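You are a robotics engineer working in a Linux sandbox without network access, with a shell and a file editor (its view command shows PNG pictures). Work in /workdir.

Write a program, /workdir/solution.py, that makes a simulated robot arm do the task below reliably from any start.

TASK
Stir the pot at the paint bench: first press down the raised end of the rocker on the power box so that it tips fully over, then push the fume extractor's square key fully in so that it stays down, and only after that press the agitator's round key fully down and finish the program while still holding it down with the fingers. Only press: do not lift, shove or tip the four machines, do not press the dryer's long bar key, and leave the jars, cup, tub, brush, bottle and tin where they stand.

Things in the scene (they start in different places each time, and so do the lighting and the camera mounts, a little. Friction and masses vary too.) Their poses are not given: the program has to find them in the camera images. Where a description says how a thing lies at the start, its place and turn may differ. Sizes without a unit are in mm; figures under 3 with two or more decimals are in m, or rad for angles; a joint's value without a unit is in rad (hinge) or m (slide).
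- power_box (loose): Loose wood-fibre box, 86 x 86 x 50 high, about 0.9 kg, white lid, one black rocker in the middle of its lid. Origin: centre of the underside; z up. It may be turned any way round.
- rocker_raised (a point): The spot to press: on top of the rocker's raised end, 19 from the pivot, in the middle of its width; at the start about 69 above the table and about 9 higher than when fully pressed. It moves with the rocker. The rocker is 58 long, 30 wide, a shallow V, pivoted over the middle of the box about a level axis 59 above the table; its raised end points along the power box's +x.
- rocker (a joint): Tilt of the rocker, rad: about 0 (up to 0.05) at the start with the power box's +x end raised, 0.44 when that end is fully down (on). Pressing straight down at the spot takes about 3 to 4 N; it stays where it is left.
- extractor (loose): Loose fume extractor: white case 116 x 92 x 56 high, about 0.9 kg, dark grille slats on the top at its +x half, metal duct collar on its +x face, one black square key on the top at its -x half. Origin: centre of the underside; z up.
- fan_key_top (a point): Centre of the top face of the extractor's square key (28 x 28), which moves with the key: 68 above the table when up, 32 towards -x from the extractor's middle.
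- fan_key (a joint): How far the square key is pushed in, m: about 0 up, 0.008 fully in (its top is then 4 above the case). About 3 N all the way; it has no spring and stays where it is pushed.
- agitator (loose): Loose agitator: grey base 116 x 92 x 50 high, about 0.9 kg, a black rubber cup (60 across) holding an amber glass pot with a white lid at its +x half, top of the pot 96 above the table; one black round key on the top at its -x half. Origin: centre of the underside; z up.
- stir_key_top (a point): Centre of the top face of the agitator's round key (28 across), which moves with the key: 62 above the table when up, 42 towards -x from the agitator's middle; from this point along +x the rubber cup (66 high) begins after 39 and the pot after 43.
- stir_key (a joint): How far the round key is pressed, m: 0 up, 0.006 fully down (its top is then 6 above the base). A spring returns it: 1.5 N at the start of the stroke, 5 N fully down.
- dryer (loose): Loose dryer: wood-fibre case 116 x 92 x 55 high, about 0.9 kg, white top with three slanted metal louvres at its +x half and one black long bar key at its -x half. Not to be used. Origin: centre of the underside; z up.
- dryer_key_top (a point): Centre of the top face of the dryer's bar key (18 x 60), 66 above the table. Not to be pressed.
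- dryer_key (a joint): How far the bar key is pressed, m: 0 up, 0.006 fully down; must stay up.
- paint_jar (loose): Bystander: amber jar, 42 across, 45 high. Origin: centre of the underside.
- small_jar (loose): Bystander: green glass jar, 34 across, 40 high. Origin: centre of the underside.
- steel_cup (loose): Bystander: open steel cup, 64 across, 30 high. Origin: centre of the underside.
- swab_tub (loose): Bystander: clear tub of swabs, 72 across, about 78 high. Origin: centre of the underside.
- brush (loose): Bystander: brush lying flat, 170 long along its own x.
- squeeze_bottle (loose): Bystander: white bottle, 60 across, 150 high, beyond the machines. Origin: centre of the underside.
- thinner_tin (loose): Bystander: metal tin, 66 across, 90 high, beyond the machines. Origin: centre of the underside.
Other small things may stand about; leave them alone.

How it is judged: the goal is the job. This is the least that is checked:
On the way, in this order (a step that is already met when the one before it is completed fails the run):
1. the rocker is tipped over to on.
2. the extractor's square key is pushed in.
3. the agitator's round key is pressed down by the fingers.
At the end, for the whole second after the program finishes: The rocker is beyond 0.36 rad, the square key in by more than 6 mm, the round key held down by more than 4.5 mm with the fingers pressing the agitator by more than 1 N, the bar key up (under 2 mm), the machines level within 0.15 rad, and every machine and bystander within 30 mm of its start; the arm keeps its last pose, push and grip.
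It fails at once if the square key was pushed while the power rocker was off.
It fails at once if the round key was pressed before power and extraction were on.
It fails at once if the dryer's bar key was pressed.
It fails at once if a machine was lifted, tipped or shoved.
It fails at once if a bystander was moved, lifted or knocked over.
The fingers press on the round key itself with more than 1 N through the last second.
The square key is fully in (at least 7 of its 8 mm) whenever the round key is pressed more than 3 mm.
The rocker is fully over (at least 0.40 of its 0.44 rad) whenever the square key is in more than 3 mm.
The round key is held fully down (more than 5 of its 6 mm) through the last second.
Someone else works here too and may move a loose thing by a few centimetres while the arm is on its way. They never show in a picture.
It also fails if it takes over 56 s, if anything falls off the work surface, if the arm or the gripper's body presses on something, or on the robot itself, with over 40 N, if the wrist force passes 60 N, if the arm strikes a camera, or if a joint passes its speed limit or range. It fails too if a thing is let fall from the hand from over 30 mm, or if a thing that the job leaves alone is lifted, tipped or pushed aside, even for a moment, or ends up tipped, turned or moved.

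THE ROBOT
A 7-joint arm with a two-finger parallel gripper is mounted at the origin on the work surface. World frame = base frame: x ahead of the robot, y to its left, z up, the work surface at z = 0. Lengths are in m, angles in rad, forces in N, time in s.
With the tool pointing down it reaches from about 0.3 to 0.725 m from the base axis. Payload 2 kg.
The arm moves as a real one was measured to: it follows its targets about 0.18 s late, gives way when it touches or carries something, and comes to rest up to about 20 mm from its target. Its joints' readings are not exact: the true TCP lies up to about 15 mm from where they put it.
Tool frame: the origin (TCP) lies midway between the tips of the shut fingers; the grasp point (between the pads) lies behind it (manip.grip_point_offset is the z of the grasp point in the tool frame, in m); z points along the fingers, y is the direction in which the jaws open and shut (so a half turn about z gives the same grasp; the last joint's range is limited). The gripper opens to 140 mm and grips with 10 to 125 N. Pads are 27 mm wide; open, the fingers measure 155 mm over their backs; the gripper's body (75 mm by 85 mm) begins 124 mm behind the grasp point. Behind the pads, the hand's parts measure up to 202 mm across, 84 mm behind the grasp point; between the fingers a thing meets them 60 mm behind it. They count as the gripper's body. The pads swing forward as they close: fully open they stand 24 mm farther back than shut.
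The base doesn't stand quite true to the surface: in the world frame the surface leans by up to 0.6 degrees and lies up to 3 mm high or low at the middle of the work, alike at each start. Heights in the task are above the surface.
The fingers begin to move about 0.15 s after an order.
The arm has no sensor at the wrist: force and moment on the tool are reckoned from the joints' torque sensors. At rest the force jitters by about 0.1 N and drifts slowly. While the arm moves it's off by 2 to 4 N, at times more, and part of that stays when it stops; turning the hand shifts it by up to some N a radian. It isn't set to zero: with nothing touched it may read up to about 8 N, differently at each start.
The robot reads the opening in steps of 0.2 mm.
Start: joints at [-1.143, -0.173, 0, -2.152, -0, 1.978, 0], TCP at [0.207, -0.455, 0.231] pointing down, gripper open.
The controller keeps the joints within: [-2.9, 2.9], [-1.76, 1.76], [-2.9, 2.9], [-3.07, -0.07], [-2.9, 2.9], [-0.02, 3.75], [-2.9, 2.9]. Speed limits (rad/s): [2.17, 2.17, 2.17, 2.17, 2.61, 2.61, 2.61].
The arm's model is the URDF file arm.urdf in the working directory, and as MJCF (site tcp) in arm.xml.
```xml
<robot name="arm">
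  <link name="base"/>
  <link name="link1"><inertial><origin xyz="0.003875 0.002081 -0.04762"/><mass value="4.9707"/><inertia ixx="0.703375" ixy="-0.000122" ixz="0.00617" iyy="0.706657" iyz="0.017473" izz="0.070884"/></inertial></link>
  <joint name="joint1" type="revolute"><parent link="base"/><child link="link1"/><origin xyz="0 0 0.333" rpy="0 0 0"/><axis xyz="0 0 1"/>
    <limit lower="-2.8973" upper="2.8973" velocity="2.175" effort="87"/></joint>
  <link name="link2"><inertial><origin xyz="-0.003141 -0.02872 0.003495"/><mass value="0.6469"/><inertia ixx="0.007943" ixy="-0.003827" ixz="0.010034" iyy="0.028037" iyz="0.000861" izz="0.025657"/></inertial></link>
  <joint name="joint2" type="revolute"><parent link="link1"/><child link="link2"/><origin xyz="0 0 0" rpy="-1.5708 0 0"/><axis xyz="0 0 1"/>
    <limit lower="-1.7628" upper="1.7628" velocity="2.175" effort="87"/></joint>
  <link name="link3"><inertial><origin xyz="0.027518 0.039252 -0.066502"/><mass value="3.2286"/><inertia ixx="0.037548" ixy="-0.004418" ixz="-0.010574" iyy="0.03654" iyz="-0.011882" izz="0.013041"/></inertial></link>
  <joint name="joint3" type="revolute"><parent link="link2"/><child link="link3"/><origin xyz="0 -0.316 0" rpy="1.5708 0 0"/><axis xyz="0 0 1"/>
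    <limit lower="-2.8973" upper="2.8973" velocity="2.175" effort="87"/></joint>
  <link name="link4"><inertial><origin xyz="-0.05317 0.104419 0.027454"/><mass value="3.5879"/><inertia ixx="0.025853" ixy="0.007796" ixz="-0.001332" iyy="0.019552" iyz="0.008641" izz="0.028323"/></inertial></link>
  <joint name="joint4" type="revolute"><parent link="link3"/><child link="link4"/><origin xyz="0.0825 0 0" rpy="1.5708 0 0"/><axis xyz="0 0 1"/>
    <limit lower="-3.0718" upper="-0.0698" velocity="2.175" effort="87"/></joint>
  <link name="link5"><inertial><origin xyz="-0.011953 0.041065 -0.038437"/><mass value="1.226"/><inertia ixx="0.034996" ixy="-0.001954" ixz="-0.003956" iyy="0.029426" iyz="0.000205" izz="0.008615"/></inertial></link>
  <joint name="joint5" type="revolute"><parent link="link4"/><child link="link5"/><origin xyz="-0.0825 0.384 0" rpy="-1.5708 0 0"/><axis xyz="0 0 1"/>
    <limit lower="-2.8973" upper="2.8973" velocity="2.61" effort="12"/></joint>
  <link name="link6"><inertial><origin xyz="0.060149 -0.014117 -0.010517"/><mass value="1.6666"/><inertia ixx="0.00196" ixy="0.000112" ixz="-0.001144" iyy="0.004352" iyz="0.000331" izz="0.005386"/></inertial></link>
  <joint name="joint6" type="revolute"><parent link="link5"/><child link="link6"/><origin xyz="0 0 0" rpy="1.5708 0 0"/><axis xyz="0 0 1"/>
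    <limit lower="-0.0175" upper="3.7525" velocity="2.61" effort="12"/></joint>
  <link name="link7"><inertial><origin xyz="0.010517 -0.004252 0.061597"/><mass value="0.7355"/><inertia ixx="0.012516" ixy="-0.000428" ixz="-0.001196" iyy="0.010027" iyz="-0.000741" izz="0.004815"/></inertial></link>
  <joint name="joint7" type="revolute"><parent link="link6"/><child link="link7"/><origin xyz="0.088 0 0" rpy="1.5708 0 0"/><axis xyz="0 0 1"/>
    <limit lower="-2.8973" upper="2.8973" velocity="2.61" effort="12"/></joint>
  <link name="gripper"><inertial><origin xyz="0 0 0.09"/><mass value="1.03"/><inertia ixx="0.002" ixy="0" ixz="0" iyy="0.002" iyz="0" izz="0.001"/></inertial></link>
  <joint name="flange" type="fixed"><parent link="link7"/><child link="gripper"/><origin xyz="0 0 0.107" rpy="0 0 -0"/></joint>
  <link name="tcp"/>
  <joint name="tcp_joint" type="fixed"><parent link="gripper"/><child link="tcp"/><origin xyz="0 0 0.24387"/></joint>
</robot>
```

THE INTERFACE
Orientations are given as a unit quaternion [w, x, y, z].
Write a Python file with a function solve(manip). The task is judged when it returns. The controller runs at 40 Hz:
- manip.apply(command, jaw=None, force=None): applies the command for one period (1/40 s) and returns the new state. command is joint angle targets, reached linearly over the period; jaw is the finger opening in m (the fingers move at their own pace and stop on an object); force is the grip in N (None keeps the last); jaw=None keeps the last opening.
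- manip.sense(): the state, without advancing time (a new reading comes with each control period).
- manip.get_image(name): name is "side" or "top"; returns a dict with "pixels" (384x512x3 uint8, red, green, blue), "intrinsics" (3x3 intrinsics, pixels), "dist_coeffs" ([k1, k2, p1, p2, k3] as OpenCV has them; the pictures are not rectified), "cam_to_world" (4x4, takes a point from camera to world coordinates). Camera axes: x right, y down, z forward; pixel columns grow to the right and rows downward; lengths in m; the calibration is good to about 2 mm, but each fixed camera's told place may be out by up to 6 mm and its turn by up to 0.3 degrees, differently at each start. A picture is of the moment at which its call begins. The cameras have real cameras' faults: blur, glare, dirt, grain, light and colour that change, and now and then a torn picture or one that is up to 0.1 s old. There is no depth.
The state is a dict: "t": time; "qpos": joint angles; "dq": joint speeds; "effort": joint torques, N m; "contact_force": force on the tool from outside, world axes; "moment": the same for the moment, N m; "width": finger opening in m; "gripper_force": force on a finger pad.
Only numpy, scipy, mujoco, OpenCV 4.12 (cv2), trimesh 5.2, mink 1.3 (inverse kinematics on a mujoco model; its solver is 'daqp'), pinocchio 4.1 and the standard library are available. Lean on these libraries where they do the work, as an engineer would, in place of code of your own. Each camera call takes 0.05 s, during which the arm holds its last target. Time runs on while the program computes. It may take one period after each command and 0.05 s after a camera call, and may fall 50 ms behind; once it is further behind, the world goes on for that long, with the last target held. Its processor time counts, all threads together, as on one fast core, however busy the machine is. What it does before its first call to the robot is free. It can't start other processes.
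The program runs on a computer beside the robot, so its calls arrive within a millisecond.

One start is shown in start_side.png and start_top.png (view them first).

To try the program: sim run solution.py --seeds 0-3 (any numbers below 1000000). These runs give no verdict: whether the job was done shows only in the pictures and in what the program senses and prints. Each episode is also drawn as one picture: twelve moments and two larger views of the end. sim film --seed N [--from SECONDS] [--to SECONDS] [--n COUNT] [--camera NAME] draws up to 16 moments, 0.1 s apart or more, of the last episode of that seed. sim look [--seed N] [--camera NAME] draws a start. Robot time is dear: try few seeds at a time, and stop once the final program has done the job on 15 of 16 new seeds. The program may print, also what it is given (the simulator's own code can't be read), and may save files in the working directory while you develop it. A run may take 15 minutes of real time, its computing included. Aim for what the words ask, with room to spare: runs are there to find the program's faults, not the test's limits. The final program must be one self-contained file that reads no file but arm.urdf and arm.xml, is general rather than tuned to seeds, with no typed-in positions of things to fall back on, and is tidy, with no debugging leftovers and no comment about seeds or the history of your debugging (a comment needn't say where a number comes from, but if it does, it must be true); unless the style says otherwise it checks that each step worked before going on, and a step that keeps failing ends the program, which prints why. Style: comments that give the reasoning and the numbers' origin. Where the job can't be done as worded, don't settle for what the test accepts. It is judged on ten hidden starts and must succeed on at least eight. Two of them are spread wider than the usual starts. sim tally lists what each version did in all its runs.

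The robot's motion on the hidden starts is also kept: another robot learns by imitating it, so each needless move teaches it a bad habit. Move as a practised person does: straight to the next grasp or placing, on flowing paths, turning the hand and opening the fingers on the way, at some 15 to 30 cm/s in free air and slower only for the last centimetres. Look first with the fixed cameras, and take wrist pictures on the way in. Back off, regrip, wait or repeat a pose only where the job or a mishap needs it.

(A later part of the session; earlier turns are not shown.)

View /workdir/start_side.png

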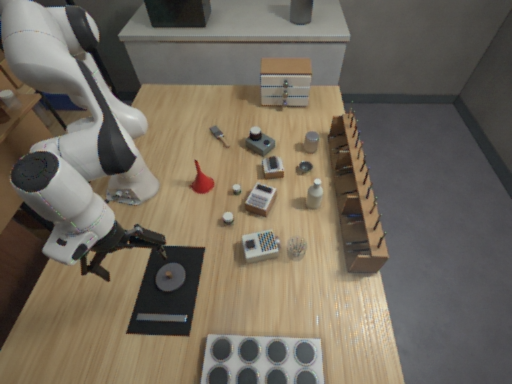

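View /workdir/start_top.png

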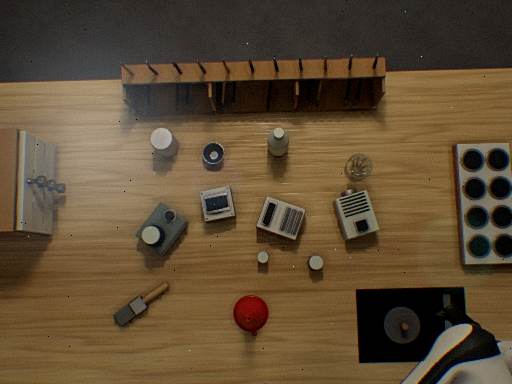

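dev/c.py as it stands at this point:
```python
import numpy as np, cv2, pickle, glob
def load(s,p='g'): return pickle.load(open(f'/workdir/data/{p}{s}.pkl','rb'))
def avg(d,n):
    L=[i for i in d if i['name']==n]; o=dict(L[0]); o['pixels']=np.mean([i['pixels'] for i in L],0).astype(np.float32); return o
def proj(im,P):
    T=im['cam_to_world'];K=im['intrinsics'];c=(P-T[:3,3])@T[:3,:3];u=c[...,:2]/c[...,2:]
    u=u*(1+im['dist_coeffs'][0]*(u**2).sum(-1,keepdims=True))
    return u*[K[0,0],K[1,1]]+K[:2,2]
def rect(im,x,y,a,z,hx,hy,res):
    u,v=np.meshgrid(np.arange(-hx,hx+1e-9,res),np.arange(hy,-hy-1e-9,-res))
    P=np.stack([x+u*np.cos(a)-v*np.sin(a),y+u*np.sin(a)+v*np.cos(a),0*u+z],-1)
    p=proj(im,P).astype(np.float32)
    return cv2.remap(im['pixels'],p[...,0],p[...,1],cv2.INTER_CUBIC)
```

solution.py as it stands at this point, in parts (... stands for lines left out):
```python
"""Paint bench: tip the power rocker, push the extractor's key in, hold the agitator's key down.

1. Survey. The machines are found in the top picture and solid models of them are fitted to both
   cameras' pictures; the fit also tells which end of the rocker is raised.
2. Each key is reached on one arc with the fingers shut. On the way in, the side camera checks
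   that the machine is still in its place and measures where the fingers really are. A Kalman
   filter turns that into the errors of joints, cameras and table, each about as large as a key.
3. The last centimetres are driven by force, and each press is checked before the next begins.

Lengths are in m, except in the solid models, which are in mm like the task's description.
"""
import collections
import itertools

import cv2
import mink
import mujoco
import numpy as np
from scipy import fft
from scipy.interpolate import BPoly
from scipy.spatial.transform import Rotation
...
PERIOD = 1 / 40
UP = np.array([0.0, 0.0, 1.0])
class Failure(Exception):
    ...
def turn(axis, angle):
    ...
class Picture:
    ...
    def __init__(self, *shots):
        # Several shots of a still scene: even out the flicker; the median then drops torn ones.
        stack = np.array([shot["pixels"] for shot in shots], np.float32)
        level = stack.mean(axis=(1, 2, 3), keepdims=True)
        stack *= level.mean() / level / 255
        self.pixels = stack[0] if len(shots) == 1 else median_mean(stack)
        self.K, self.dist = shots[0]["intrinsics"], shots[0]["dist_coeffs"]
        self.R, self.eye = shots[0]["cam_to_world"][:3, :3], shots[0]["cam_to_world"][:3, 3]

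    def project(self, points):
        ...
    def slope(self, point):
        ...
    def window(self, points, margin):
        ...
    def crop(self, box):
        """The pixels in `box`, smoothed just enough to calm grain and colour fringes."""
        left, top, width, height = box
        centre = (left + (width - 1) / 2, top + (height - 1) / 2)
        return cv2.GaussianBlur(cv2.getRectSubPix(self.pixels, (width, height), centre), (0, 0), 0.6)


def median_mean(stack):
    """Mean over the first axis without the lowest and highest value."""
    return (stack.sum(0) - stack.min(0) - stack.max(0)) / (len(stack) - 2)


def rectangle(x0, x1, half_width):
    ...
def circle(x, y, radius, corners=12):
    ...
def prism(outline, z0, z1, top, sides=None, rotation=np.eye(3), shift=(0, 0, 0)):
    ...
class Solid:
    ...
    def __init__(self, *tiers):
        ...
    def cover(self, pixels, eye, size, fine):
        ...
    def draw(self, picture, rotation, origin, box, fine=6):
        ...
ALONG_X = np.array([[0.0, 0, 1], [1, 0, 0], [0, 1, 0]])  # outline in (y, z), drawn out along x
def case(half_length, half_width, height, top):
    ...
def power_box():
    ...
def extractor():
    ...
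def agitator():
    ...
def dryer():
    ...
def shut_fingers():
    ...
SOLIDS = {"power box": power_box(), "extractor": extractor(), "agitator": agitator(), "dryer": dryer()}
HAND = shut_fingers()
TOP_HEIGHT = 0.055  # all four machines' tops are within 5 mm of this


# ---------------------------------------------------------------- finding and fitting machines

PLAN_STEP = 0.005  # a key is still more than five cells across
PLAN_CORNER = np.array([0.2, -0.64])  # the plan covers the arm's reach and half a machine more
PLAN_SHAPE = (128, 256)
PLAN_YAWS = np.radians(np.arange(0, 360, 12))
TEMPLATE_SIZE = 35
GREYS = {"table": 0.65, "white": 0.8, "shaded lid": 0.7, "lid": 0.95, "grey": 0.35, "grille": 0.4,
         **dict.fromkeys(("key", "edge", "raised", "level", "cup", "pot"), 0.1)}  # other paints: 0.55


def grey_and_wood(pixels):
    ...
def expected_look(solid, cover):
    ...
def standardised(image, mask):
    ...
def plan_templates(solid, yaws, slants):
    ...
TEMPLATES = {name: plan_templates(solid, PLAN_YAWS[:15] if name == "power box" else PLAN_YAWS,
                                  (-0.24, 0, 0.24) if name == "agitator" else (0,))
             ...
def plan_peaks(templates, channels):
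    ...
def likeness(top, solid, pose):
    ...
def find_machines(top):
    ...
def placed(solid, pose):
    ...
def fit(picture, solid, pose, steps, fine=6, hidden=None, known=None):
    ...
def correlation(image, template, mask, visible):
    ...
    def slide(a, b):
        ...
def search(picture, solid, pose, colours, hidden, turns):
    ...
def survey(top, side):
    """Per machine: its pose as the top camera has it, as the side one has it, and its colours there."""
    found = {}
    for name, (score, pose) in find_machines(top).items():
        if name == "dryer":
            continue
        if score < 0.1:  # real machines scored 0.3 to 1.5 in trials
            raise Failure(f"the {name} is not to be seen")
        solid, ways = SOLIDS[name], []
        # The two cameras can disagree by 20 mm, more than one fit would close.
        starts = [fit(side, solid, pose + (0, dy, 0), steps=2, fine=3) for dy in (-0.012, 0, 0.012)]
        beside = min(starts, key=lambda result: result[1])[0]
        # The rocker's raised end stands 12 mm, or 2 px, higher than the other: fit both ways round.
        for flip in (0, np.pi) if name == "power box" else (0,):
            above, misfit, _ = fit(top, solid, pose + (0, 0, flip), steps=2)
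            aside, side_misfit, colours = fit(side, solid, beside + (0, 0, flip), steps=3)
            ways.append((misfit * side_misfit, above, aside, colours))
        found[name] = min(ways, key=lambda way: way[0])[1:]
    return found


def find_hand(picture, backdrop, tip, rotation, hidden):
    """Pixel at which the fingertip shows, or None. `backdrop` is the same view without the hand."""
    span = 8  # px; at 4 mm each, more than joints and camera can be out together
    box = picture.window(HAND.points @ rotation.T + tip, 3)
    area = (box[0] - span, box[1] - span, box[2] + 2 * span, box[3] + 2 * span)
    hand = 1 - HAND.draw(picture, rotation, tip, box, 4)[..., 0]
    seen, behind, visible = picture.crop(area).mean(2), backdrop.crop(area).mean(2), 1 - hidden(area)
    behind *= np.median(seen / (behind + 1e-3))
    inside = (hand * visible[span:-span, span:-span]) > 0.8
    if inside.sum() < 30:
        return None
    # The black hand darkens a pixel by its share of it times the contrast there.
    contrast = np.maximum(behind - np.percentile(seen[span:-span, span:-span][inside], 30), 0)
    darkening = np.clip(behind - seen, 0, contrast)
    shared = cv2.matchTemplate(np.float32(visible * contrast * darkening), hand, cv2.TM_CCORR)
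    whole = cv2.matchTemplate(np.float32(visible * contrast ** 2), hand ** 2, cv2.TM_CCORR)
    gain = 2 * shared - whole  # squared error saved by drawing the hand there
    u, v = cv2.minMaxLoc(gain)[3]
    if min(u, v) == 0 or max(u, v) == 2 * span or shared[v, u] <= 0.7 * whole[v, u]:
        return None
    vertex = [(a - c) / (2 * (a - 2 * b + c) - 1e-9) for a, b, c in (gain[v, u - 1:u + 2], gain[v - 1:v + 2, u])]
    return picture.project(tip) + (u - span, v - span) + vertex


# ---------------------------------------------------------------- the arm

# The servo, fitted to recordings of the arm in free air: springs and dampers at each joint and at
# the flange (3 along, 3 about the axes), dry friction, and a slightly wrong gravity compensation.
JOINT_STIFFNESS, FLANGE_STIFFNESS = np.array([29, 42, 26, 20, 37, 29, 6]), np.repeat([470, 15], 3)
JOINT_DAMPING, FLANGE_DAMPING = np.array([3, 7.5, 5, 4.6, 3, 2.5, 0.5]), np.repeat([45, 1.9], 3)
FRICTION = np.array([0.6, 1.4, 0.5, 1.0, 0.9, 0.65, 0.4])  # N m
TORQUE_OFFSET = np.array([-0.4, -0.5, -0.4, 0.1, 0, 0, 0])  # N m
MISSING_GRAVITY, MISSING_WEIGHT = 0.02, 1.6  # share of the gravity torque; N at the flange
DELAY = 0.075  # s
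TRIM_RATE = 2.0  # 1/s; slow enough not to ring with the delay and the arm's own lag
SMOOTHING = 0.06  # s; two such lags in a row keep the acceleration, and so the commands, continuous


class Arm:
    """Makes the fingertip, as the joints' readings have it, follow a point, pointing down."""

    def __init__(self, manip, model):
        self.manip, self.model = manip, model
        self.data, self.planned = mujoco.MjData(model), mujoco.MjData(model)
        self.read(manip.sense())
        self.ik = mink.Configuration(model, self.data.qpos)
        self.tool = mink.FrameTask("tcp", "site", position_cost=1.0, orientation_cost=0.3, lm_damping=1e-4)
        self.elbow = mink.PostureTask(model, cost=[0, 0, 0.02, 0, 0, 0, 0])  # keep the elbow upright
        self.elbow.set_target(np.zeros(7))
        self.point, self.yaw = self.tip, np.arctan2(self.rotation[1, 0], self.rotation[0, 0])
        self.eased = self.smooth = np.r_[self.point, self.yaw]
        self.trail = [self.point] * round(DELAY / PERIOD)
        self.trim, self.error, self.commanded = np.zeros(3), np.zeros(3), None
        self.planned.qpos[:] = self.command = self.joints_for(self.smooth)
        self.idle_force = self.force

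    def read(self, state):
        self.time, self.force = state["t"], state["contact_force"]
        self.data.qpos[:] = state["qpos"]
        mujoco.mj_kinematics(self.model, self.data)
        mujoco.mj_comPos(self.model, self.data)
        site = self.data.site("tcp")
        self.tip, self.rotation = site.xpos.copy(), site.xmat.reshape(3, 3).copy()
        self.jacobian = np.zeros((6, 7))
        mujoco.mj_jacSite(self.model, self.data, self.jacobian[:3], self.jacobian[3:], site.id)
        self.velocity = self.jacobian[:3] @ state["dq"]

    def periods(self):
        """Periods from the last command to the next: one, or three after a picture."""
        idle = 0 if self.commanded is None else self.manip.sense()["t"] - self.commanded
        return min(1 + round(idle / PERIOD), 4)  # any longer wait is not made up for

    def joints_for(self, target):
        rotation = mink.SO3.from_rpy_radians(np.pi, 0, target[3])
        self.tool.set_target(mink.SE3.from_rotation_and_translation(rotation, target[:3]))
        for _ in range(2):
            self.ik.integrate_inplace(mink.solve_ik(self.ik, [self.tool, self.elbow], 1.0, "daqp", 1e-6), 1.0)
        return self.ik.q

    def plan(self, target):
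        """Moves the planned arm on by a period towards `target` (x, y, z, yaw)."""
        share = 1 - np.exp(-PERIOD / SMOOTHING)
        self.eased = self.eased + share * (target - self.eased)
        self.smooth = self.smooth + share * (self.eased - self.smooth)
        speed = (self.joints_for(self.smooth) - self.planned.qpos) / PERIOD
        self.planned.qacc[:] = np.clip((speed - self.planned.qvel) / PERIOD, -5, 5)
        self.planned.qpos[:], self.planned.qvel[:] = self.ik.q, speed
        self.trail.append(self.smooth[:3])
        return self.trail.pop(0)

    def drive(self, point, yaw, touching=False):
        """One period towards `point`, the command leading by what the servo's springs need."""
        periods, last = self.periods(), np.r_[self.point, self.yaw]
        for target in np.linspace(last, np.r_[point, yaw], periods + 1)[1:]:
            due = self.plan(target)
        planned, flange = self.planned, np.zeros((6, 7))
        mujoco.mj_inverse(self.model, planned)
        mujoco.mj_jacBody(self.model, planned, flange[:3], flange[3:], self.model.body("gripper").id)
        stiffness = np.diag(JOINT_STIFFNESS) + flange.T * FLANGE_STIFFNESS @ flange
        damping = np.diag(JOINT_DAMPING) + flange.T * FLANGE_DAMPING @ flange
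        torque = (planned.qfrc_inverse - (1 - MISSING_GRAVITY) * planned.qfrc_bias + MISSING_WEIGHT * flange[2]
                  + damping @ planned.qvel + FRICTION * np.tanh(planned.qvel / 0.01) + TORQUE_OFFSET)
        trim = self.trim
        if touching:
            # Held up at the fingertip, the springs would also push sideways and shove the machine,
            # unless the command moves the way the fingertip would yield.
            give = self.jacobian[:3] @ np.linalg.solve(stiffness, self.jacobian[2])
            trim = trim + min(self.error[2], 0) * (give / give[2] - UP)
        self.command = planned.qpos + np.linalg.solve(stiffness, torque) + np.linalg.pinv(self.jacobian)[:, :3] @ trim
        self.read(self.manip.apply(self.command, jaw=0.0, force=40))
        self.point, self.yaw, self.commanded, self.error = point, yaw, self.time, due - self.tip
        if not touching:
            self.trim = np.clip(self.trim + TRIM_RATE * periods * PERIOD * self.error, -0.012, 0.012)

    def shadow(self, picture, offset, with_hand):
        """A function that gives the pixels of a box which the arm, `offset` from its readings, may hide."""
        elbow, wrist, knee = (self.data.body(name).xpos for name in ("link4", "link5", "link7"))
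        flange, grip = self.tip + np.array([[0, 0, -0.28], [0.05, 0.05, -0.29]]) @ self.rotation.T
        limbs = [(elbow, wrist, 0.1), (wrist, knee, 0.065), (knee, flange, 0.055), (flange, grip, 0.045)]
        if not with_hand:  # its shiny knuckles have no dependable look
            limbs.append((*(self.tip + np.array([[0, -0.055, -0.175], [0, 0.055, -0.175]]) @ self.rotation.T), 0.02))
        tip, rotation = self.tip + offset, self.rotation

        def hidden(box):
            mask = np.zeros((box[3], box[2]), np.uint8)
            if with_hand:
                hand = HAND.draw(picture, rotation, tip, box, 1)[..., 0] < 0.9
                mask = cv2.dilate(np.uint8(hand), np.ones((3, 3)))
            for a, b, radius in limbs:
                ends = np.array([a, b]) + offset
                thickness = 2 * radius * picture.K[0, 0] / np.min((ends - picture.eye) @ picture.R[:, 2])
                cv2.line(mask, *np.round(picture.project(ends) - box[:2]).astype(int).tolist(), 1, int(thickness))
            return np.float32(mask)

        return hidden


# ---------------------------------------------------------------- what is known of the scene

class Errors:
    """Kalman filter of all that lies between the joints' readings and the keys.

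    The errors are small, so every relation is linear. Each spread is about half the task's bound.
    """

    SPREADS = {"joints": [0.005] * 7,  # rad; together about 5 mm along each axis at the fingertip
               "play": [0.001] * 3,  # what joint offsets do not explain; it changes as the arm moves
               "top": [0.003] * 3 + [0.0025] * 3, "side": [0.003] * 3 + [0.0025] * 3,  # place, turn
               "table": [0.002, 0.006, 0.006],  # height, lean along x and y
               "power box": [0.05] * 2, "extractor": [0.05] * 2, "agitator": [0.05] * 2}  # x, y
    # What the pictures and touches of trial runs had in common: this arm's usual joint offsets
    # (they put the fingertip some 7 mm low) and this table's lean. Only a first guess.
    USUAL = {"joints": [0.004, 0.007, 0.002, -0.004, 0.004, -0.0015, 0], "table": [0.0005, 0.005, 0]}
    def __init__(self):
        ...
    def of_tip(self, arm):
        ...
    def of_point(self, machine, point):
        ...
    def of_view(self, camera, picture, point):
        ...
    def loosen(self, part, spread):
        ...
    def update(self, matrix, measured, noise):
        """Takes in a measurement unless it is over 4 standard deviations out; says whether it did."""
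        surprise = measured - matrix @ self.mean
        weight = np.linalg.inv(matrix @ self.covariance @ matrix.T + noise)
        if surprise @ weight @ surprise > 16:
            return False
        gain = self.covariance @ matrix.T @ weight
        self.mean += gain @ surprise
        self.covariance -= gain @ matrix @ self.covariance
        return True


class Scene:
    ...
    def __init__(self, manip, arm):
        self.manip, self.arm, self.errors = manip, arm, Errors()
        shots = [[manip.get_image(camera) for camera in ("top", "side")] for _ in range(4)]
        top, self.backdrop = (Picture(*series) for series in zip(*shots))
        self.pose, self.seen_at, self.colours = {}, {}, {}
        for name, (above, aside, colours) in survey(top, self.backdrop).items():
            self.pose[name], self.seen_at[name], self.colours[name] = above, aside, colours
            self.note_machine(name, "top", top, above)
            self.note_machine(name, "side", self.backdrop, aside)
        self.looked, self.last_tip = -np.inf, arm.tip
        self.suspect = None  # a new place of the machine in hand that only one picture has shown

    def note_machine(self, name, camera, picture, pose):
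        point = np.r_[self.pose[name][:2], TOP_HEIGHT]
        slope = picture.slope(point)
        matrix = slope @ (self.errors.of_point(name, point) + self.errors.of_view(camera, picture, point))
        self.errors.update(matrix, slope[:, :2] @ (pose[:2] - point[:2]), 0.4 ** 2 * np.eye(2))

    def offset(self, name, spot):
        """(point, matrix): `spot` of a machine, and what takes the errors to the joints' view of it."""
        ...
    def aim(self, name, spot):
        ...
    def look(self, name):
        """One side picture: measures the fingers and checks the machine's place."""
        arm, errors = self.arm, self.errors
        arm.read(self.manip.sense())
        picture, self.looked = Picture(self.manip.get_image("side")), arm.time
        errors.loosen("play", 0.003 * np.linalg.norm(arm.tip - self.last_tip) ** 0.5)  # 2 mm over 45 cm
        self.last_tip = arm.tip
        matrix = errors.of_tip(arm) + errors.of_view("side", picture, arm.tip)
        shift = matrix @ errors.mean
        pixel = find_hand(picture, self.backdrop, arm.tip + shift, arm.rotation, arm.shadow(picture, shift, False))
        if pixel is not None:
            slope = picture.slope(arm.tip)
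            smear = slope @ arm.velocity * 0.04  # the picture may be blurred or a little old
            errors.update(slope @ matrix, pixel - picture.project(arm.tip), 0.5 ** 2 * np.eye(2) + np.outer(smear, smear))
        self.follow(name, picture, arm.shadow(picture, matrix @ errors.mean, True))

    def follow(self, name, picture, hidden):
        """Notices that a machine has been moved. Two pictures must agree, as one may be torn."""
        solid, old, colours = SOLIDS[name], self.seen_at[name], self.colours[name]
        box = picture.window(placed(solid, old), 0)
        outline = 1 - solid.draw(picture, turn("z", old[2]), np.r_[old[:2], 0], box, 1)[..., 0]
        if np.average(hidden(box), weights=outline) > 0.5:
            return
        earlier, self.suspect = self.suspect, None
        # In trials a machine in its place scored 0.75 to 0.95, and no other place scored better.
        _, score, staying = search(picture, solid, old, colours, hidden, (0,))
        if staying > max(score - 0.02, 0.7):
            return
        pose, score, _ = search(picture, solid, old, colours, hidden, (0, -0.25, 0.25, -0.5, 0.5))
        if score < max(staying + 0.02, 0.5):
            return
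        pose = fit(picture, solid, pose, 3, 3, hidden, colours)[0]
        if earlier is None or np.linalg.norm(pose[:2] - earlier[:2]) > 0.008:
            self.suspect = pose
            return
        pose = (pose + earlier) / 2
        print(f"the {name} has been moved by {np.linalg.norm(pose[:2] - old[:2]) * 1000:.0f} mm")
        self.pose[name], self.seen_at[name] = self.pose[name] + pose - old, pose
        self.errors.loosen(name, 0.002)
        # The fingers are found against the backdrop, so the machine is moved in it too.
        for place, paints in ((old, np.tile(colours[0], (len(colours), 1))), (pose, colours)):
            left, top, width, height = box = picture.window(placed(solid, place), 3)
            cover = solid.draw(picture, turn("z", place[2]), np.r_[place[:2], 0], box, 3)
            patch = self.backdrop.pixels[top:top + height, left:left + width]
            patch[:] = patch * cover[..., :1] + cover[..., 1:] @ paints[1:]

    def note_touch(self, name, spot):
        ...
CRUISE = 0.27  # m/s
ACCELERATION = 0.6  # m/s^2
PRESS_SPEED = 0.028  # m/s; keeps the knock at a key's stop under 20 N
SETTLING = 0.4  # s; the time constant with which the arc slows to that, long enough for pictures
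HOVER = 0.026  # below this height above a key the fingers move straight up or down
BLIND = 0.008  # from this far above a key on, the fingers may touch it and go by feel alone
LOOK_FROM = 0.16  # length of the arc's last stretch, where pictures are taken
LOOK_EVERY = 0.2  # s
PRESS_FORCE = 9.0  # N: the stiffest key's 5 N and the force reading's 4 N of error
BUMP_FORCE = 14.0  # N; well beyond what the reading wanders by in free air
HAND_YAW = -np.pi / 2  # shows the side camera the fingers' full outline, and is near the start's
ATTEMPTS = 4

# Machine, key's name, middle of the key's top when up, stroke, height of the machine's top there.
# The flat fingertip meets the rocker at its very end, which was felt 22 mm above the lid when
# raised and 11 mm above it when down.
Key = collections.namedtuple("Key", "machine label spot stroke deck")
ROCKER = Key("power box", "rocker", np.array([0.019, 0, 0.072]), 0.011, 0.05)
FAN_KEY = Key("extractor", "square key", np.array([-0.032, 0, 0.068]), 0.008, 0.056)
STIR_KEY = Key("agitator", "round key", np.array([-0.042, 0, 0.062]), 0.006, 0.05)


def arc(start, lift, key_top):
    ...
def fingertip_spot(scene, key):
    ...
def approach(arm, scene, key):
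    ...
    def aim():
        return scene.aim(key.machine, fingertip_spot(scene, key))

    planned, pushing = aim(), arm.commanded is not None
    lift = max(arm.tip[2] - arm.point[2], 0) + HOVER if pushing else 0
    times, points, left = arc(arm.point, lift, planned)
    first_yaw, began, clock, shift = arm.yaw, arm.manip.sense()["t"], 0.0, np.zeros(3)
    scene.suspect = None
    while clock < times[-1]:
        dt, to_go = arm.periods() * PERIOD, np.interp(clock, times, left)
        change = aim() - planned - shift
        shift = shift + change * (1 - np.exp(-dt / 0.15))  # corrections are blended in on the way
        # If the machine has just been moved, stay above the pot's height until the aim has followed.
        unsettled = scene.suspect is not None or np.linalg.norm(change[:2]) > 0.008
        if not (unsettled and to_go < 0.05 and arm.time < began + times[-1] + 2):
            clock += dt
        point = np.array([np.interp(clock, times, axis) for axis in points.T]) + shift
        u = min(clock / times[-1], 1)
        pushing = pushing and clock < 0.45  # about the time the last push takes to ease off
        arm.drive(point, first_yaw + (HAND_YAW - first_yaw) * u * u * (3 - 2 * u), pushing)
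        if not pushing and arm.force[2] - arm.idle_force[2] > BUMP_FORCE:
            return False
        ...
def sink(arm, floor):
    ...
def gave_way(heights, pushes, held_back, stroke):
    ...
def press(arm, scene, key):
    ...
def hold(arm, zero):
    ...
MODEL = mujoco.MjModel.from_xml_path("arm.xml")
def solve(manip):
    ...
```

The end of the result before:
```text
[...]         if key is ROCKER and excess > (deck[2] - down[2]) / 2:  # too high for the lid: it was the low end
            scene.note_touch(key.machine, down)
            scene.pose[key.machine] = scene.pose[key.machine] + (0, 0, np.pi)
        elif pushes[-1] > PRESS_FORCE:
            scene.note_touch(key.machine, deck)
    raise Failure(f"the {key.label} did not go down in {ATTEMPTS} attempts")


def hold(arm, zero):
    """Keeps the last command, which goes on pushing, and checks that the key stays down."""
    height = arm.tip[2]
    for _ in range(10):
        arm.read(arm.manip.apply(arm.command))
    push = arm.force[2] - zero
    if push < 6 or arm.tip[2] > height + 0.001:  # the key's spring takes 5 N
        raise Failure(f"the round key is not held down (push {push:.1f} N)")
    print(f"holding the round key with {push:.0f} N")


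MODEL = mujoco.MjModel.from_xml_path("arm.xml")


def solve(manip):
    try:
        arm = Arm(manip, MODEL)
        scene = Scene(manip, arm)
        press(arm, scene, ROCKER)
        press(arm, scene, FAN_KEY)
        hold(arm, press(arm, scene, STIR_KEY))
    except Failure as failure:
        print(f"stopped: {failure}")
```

```bash
cd /workdir; cat > /tmp/ed.py <<'E'
s=open('solution.py').read()
def rep(a,b):
    global s
    assert s.count(a)==1,a
    s=s.replace(a,b)
rep("errors of joints, cameras and table, each about as large as a key.","errors of joints, cameras and table, which together could miss a key.")
rep("which are in mm like the task's description.\n","which are in mm. Their sizes are the task's, or\nfitted to pictures where it gives none or an edge looks a millimetre or two off.\n")
rep("even out the flicker; the median then drops torn ones.","even out the flicker; trimming then drops a torn one.")
s=s.replace("median_mean","trimmed_mean")
rep("np.array([0.2, -0.64])  # the plan covers the arm's reach and half a machine more\nPLAN_SHAPE = (128, 256)","np.array([0.17, -0.64])  # the plan, a map at the tops' height, covers the reach ahead\nPLAN_SHAPE = (144, 256)")
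rep("stands 12 mm, or 2 px,","stands 11 mm, about 2 px,")
rep("some 7 mm low","some 6 mm low")
rep('''deviations out; says whether it did."""''','''deviations out, as a torn or old picture's is."""''')
rep('''> 16:
            return False''','''> 16:
            return''')
rep("matrix @ self.covariance\n        return True\n","matrix @ self.covariance\n")
rep('''            errors.update(slope @ matrix, pixel - picture.project(arm.tip), 0.5 ** 2 * np.eye(2) + np.outer(smear, smear))''','''            noise = 0.5 ** 2 * np.eye(2) + np.outer(smear, smear)  # px^2
            errors.update(slope @ matrix, pixel - picture.project(arm.tip), noise)''')
rep("        # In trials a machine in its place scored 0.75 to 0.95, and no other place scored better.\n","        # In trials a machine in its place mostly scored over 0.7, and one moved by 3 cm under 0.6.\n")
rep("which was felt 22 mm above the lid when\n# raised and 11 mm above it when down.","which was felt about 22 mm above the lid\n# when raised and about 11 mm above it when down.")
rep('''        elbow, wrist, knee = (self.data.body(name).xpos for name in ("link4", "link5", "link7"))
        flange, grip = self.tip + np.array([[0, 0, -0.28], [0.05, 0.05, -0.29]]) @ self.rotation.T
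        limbs = [(elbow, wrist, 0.1), (wrist, knee, 0.065), (knee, flange, 0.055), (flange, grip, 0.045)]
''','''        # Capsules (end, end, radius) that cover the arm's outline in pictures; the last link has a lug.
        elbow, wrist, last = (self.data.body(name).xpos for name in ("link4", "link5", "link7"))
        neck, lug = self.tip + np.array([[0, 0, -0.28], [0.05, 0.05, -0.29]]) @ self.rotation.T
        limbs = [(elbow, wrist, 0.1), (wrist, last, 0.065), (last, neck, 0.055), (neck, lug, 0.045)]
''')
rep("# its shiny knuckles have no dependable look","# when seeking the hand, leave out its shiny knuckles, which vary in look")
rep('''towards `target` (x, y, z, yaw)."""''','''towards `target` (x, y, z, yaw).

        Returns where the fingertip is due by then, given the servo's delay.
        """''')
rep('''        self.pose, self.seen_at, self.colours = {}, {}, {}
''','''        self.pose, self.seen_at, self.colours = {}, {}, {}  # as survey() returns them
''')
rep('''    def note_machine(self, name, camera, picture, pose):
''','''    def note_machine(self, name, camera, picture, pose):
        """A camera shows the machine at `pose`, taken as good to 0.4 px."""
''')
open('solution.py','w').write(s)
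E
python /tmp/ed.py; awk 'length>120{print FILENAME": "FNR}' solution.py; export OMP_NUM_THREADS=1; python dev/lk.py | tail -9; python dev/dirs.py | awk '{printf "%s:%.2f ",$1,$2+$3}'
cat > dev/tr.py <<'E'
from c import *
print()
for p,sd in [('r',s) for s in (0,1,2,3,4,5,20,21,22,23,24,25,26,27)]+[('m',s) for s in(0,4,21,26)]:
    o=[]
    for (t0,t1,h,f),st in zip(load(sd,p)[2][-3:],(11,8,6)):
        ab=(h-h[-1])*1e3;c=[i for i in range(3,len(h)-3) if st*.5<ab[i]<st*1.6];i=max(c,key=lambda i:f[i:i+2].mean()-f[i-2:i].mean());o.append(round((ab[i]+ab[i-1])/2,1))
    print(p,sd,*o,end=' | ')
E
python dev/tr.py
```

```text
170 p 1.00(0.37) e 0.84       a 1.22       d 0.90      
171 p 0.84       e 0.68       a 0.74(-0.07) d 0.90      
[[ 0.74  0.39 -0.47]
 [ 0.34  0.37 -0.44]
 [ 0.62  0.4  -0.48]
 [-0.01  0.39 -0.46]] [[1.37 0.7  0.43]
 [1.08 0.72 0.47]
 [1.42 0.68 0.44]
 [1.11 0.68 0.43]] [0.72729517 0.72493221 0.71931566 0.71818884]
0:0.08 1:0.10 2:0.05 3:0.12 4:0.28 5:0.03 20:0.36 21:0.12 22:0.06 23:0.44 24:0.13 25:0.26 26:0.33 27:0.34 6:0.66 7:0.43 8:0.40 10:0.34 
r 0 12.2 7.9 6.5 | r 1 11.1 7.7 5.6 | r 2 10.8 8.0 6.5 | r 3 11.3 8.4 6.2 | r 4 12.3 7.5 6.1 | r 5 12.1 8.5 5.3 | r 20 11.7 8.5 6.1 | r 21 12.7 8.3 6.3 | r 22 11.5 8.3 6.3 | r 23 11.6 8.5 6.4 | r 24 11.3 7.9 6.4 | r 25 11.7 8.0 6.8 | r 26 11.1 7.7 6.5 | r 27 11.4 7.7 6.7 | m 0 11.5 7.8 6.2 | m 4 12.0 7.7 6.1 | m 21 11.0 8.2 6.2 | m 26 11.4 7.8 6.6 |
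```

```bash
cd /workdir; sim run solution.py --seeds 500-507 | grep -v -e printed -e drawn
```

```text
seed 500: ran (13.87 s, 0.15 s of it while the program computed)
  peaks (forces smoothed over 0.04 s; joint_speed as a share of its limit): {'wrist_N': 13.98, 'joint_speed': 0.35}
    rocker down, 11 N at its stop, +0.0 mm from the expected height
    square key down, 13 N at its stop, +0.2 mm from the expected height
    round key down, 10 N at its stop, +1.0 mm from the expected height
    holding the round key with 11 N
seed 501: ran (16.07 s, 0.19 s of it while the program computed)
  peaks (forces smoothed over 0.04 s; joint_speed as a share of its limit): {'wrist_N': 12.23, 'joint_speed': 0.36}
    rocker down, 9 N at its stop, +0.1 mm from the expected height
    square key down, 9 N at its stop, +0.3 mm from the expected height
    round key down, 11 N at its stop, +1.6 mm from the expected height
    holding the round key with 12 N
seed 502: ran (15.28 s, 0.21 s of it while the program computed)
  peaks (forces smoothed over 0.04 s; joint_speed as a share of its limit): {'wrist_N': 13.56, 'joint_speed': 0.31}
    rocker down, 10 N at its stop, +2.1 mm from the expected height
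    square key down, 10 N at its stop, +3.0 mm from the expected height
    round key down, 11 N at its stop, +0.6 mm from the expected height
    holding the round key with 11 N
seed 503: ran (17.19 s, 0.12 s of it while the program computed)
  peaks (forces smoothed over 0.04 s; joint_speed as a share of its limit): {'wrist_N': 12.1, 'joint_speed': 0.31}
    rocker down, 10 N at its stop, +0.5 mm from the expected height
    square key down, 10 N at its stop, +2.3 mm from the expected height
    round key down, 10 N at its stop, +0.5 mm from the expected height
    holding the round key with 12 N
seed 504: ran (16.22 s, 0.15 s of it while the program computed)
  peaks (forces smoothed over 0.04 s; joint_speed as a share of its limit): {'wrist_N': 13.42, 'joint_speed': 0.35}
    rocker down, 10 N at its stop, +4.2 mm from the expected height
    square key down, 10 N at its stop, -0.5 mm from the expected height
    round key down, 10 N at its stop, +0.5 mm from the expected height
    holding the round key with 11 N
seed 505: ran (13.18 s, 0.28 s of it while the program computed)
  peaks (forces smoothed over 0.04 s; joint_speed as a share of its limit): {'wrist_N': 12.86, 'joint_speed': 0.45}
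    rocker down, 11 N at its stop, +4.6 mm from the expected height
    square key down, 10 N at its stop, +1.9 mm from the expected height
    round key down, 10 N at its stop, +1.1 mm from the expected height
    holding the round key with 12 N
seed 506: ran (14.3 s, 0.23 s of it while the program computed)
  peaks (forces smoothed over 0.04 s; joint_speed as a share of its limit): {'wrist_N': 12.78, 'joint_speed': 0.32}
    rocker down, 10 N at its stop, +2.6 mm from the expected height
    square key down, 10 N at its stop, +1.4 mm from the expected height
    round key down, 11 N at its stop, +1.2 mm from the expected height
    holding the round key with 11 N
seed 507: ran (14.47 s, 0.2 s of it while the program computed)
  peaks (forces smoothed over 0.04 s; joint_speed as a share of its limit): {'wrist_N': 13.23, 'joint_speed': 0.29}
    rocker down, 10 N at its stop, +3.6 mm from the expected height
    square key down, 12 N at its stop, +0.3 mm from the expected height
    round key down, 13 N at its stop, +0.7 mm from the expected height
    holding the round key with 14 N
8 run
```

```bash
cd /workdir; sim run solution.py --seeds 508-515 | grep -v -e printed; sim tally solution.py
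```

```text
seed 508: ran (16.07 s, 0.33 s of it while the program computed)
  peaks (forces smoothed over 0.04 s; joint_speed as a share of its limit): {'wrist_N': 13.8, 'joint_speed': 0.41}
    the rocker did not give way; stopped +0.8 mm from its lowest
    rocker down, 11 N at its stop, +2.1 mm from the expected height
    square key down, 13 N at its stop, +1.3 mm from the expected height
    round key down, 11 N at its stop, +2.6 mm from the expected height
    holding the round key with 12 N
seed 509: ran (14.82 s, 0.25 s of it while the program computed)
  peaks (forces smoothed over 0.04 s; joint_speed as a share of its limit): {'wrist_N': 13.22, 'joint_speed': 0.37}
    rocker down, 11 N at its stop, +2.6 mm from the expected height
    square key down, 10 N at its stop, +0.7 mm from the expected height
    round key down, 10 N at its stop, +0.5 mm from the expected height
    holding the round key with 11 N
seed 510: ran (13.5 s, 0.23 s of it while the program computed)
  peaks (forces smoothed over 0.04 s; joint_speed as a share of its limit): {'wrist_N': 13.73, 'joint_speed': 0.34}
    rocker down, 10 N at its stop, +3.8 mm from the expected height
    square key down, 12 N at its stop, +0.7 mm from the expected height
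    round key down, 11 N at its stop, -0.7 mm from the expected height
    holding the round key with 11 N
seed 511: ran (14.1 s, 0.28 s of it while the program computed)
  peaks (forces smoothed over 0.04 s; joint_speed as a share of its limit): {'wrist_N': 12.25, 'joint_speed': 0.35}
    rocker down, 11 N at its stop, -2.1 mm from the expected height
    square key down, 11 N at its stop, +0.7 mm from the expected height
    round key down, 9 N at its stop, -0.8 mm from the expected height
    holding the round key with 10 N
seed 512: ran (14.07 s, 0.17 s of it while the program computed)
  peaks (forces smoothed over 0.04 s; joint_speed as a share of its limit): {'wrist_N': 12.43, 'joint_speed': 0.31}
    rocker down, 10 N at its stop, +0.6 mm from the expected height
    square key down, 9 N at its stop, +0.5 mm from the expected height
    round key down, 10 N at its stop, +1.5 mm from the expected height
    holding the round key with 12 N
seed 513: ran (14.6 s, 0.2 s of it while the program computed)
  peaks (forces smoothed over 0.04 s; joint_speed as a share of its limit): {'wrist_N': 12.95, 'joint_speed': 0.36}
    rocker down, 10 N at its stop, +2.2 mm from the expected height
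    square key down, 14 N at its stop, +1.3 mm from the expected height
    round key down, 11 N at its stop, +1.7 mm from the expected height
    holding the round key with 11 N
seed 514: ran (14.97 s, 0.25 s of it while the program computed)
  peaks (forces smoothed over 0.04 s; joint_speed as a share of its limit): {'wrist_N': 12.3, 'joint_speed': 0.32}
    rocker down, 10 N at its stop, +0.5 mm from the expected height
    square key down, 9 N at its stop, +1.4 mm from the expected height
    round key down, 10 N at its stop, +0.1 mm from the expected height
    holding the round key with 11 N
seed 515: ran (13.23 s, 0.18 s of it while the program computed)
  peaks (forces smoothed over 0.04 s; joint_speed as a share of its limit): {'wrist_N': 14.12, 'joint_speed': 0.41}
    rocker down, 11 N at its stop, +1.8 mm from the expected height
    square key down, 10 N at its stop, +0.6 mm from the expected height
    round key down, 12 N at its stop, -0.1 mm from the expected height
    holding the round key with 13 N
seed 508 drawn, picture: /workdir/pics/film_54_508.png
seed 509 drawn, picture: /workdir/pics/film_54_509.png
seed 510 drawn, picture: /workdir/pics/film_54_510.png
seed 511 drawn, picture: /workdir/pics/film_54_511.png
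seed 512 drawn, picture: /workdir/pics/film_54_512.png
seed 513 drawn, picture: /workdir/pics/film_54_513.png
seed 514 drawn, picture: /workdir/pics/film_54_514.png
seed 515 drawn, picture: /workdir/pics/film_54_515.png
8 run
version 1, dev/grab.py: 2 runs, on seeds 0-1; peak wrist force 0 N, highest fall 0 mm, largest shift of a thing to be left alone 0 mm
version 2, dev/grab.py: 12 runs, on seeds 0-11; peak wrist force 0 N, highest fall 0 mm, largest shift of a thing to be left alone 0 mm
version 3, dev/fly.py: 2 runs, on seeds 6-7; peak wrist force 2 N, highest fall 0 mm, largest shift of a thing to be left alone 0 mm
version 4, dev/probe.py: 2 runs, on seeds 6-7; peak wrist force 37 N, highest fall 0 mm, largest shift of a thing to be left alone 9 mm
version 5, dev/probe.py: 2 runs, on seeds 8,10; peak wrist force 14 N, highest fall 0 mm, largest shift of a thing to be left alone 0 mm
version 6, dev/logged.py: 6 runs, on seeds 0-5; peak wrist force 13 N, highest fall 0 mm, largest shift of a thing to be left alone 0 mm
version 7, dev/logged.py: 8 runs, on seeds 20-27; peak wrist force 15 N, highest fall 0 mm, largest shift of a thing to be left alone 0 mm
version 8, dev/moved.py: 4 runs, on seeds 0,4,21,26; peak wrist force 14 N, highest fall 0 mm, largest shift of a thing to be left alone 0 mm
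version 9, solution.py as it stands: 16 runs, on seeds 500-515; peak wrist force 14 N, highest fall 0 mm, largest shift of a thing to be left alone 0 mm
```

```bash
cd /workdir; sim film --seed 508 --from 0 --to 16 --n 2 --camera side; sim film --seed 508 --from 3 --to 9 --n 12 --camera side
```

View /workdir/pics/film_54_508.png

```text
picture: /workdir/pics/part_0_508.png
picture: /workdir/pics/part_1_508.png
```

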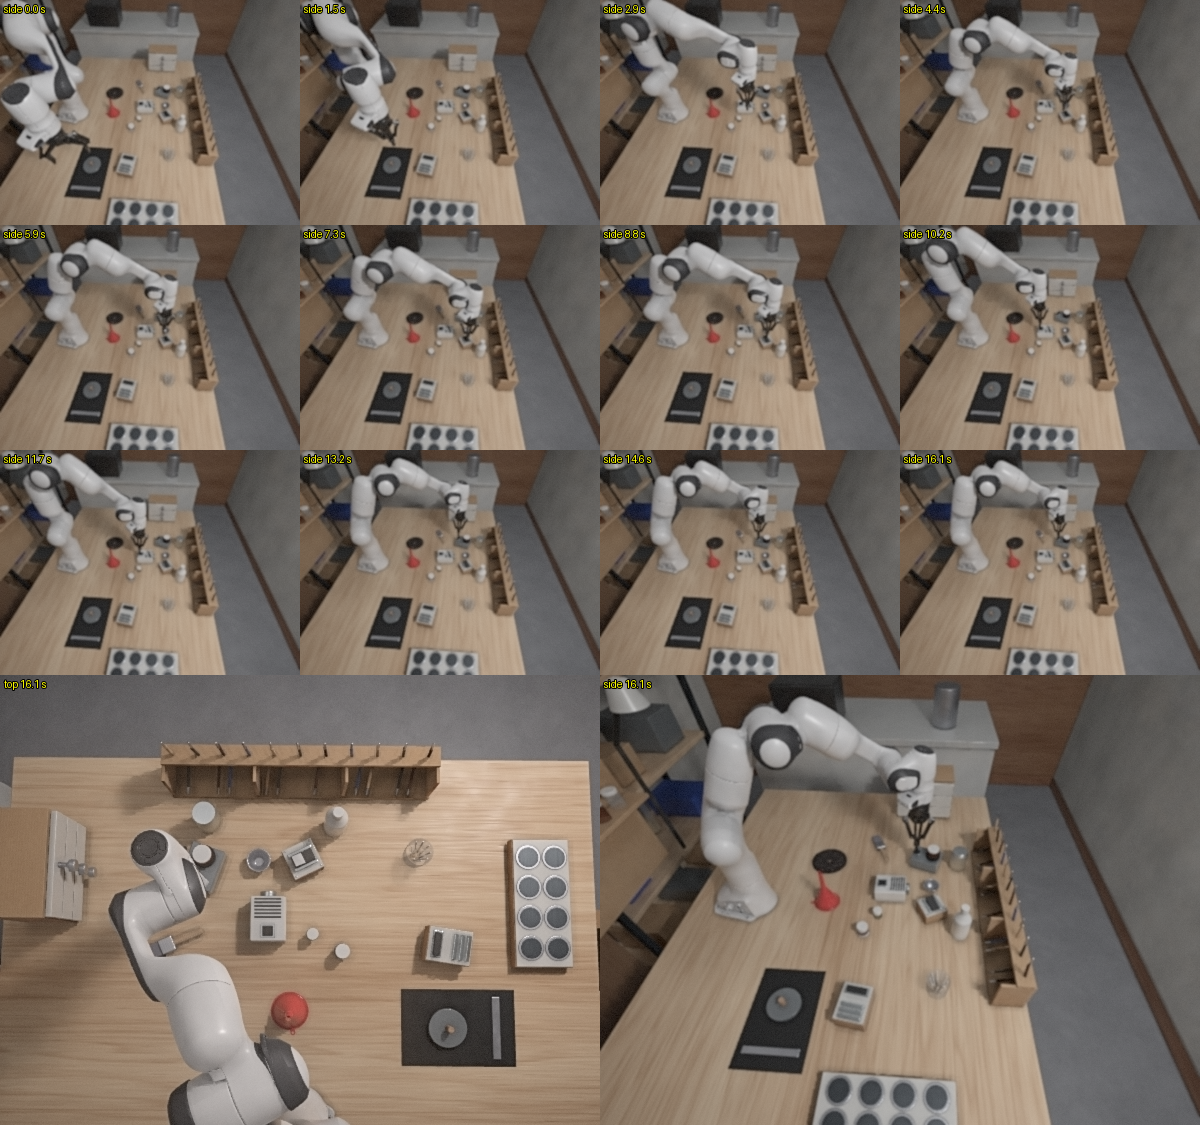

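```bash
cd /workdir; sim film --seed 508 --from 0 --to 16 --n 2 --camera top; python - <<'E'
import cv2,numpy as np,glob
R=[]
for f,(u,v) in (('pics/part_0_508.png',(.552,.51)),('pics/part_2_508.png',(.503,.41))):
    im=cv2.imread(f);h,w=im.shape[:2];print(im.shape);tw=int(round(h*4/3));L=[]
    for k in range(2):
        x,y=int(k*tw+u*tw),int(v*h);r=tw//18;L.append(cv2.resize(im[y-r:y+r,x-r:x+r],(450,450),interpolation=cv2.INTER_CUBIC))
    R.append(np.hstack(L))
cv2.imwrite('/tmp/a.png',np.vstack(R))
E
```

View /tmp/a.png

```text
picture: /workdir/pics/part_2_508.png
(450, 1200, 3)
(450, 1200, 3)
```

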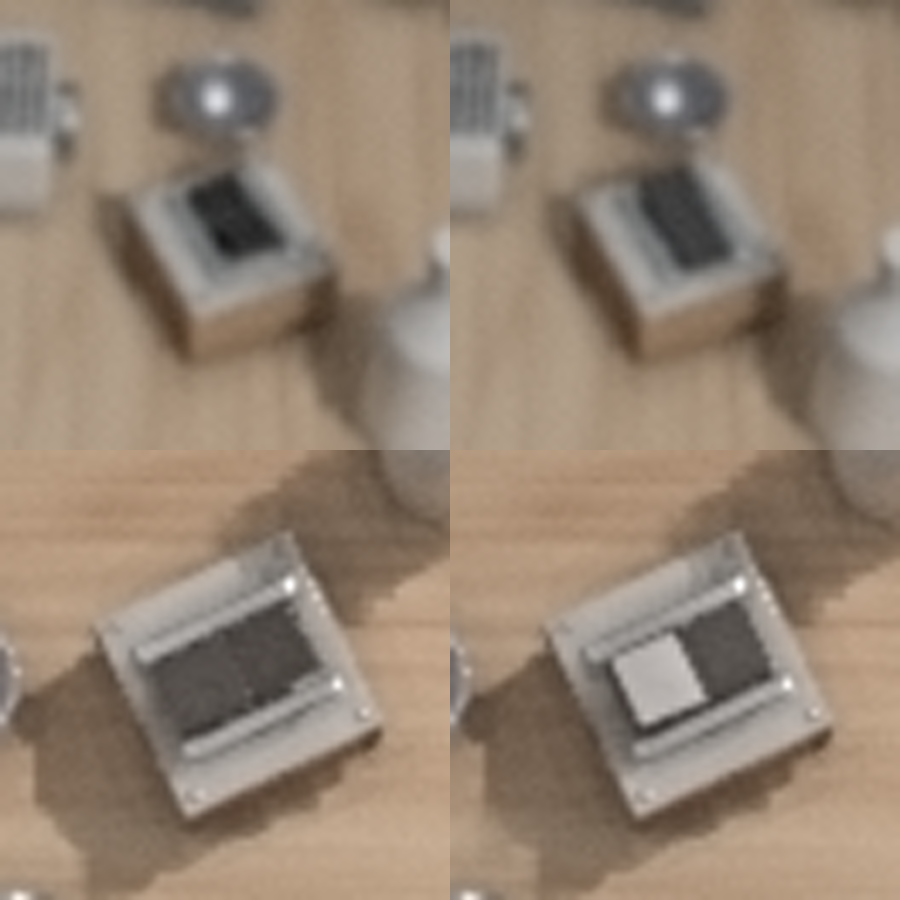

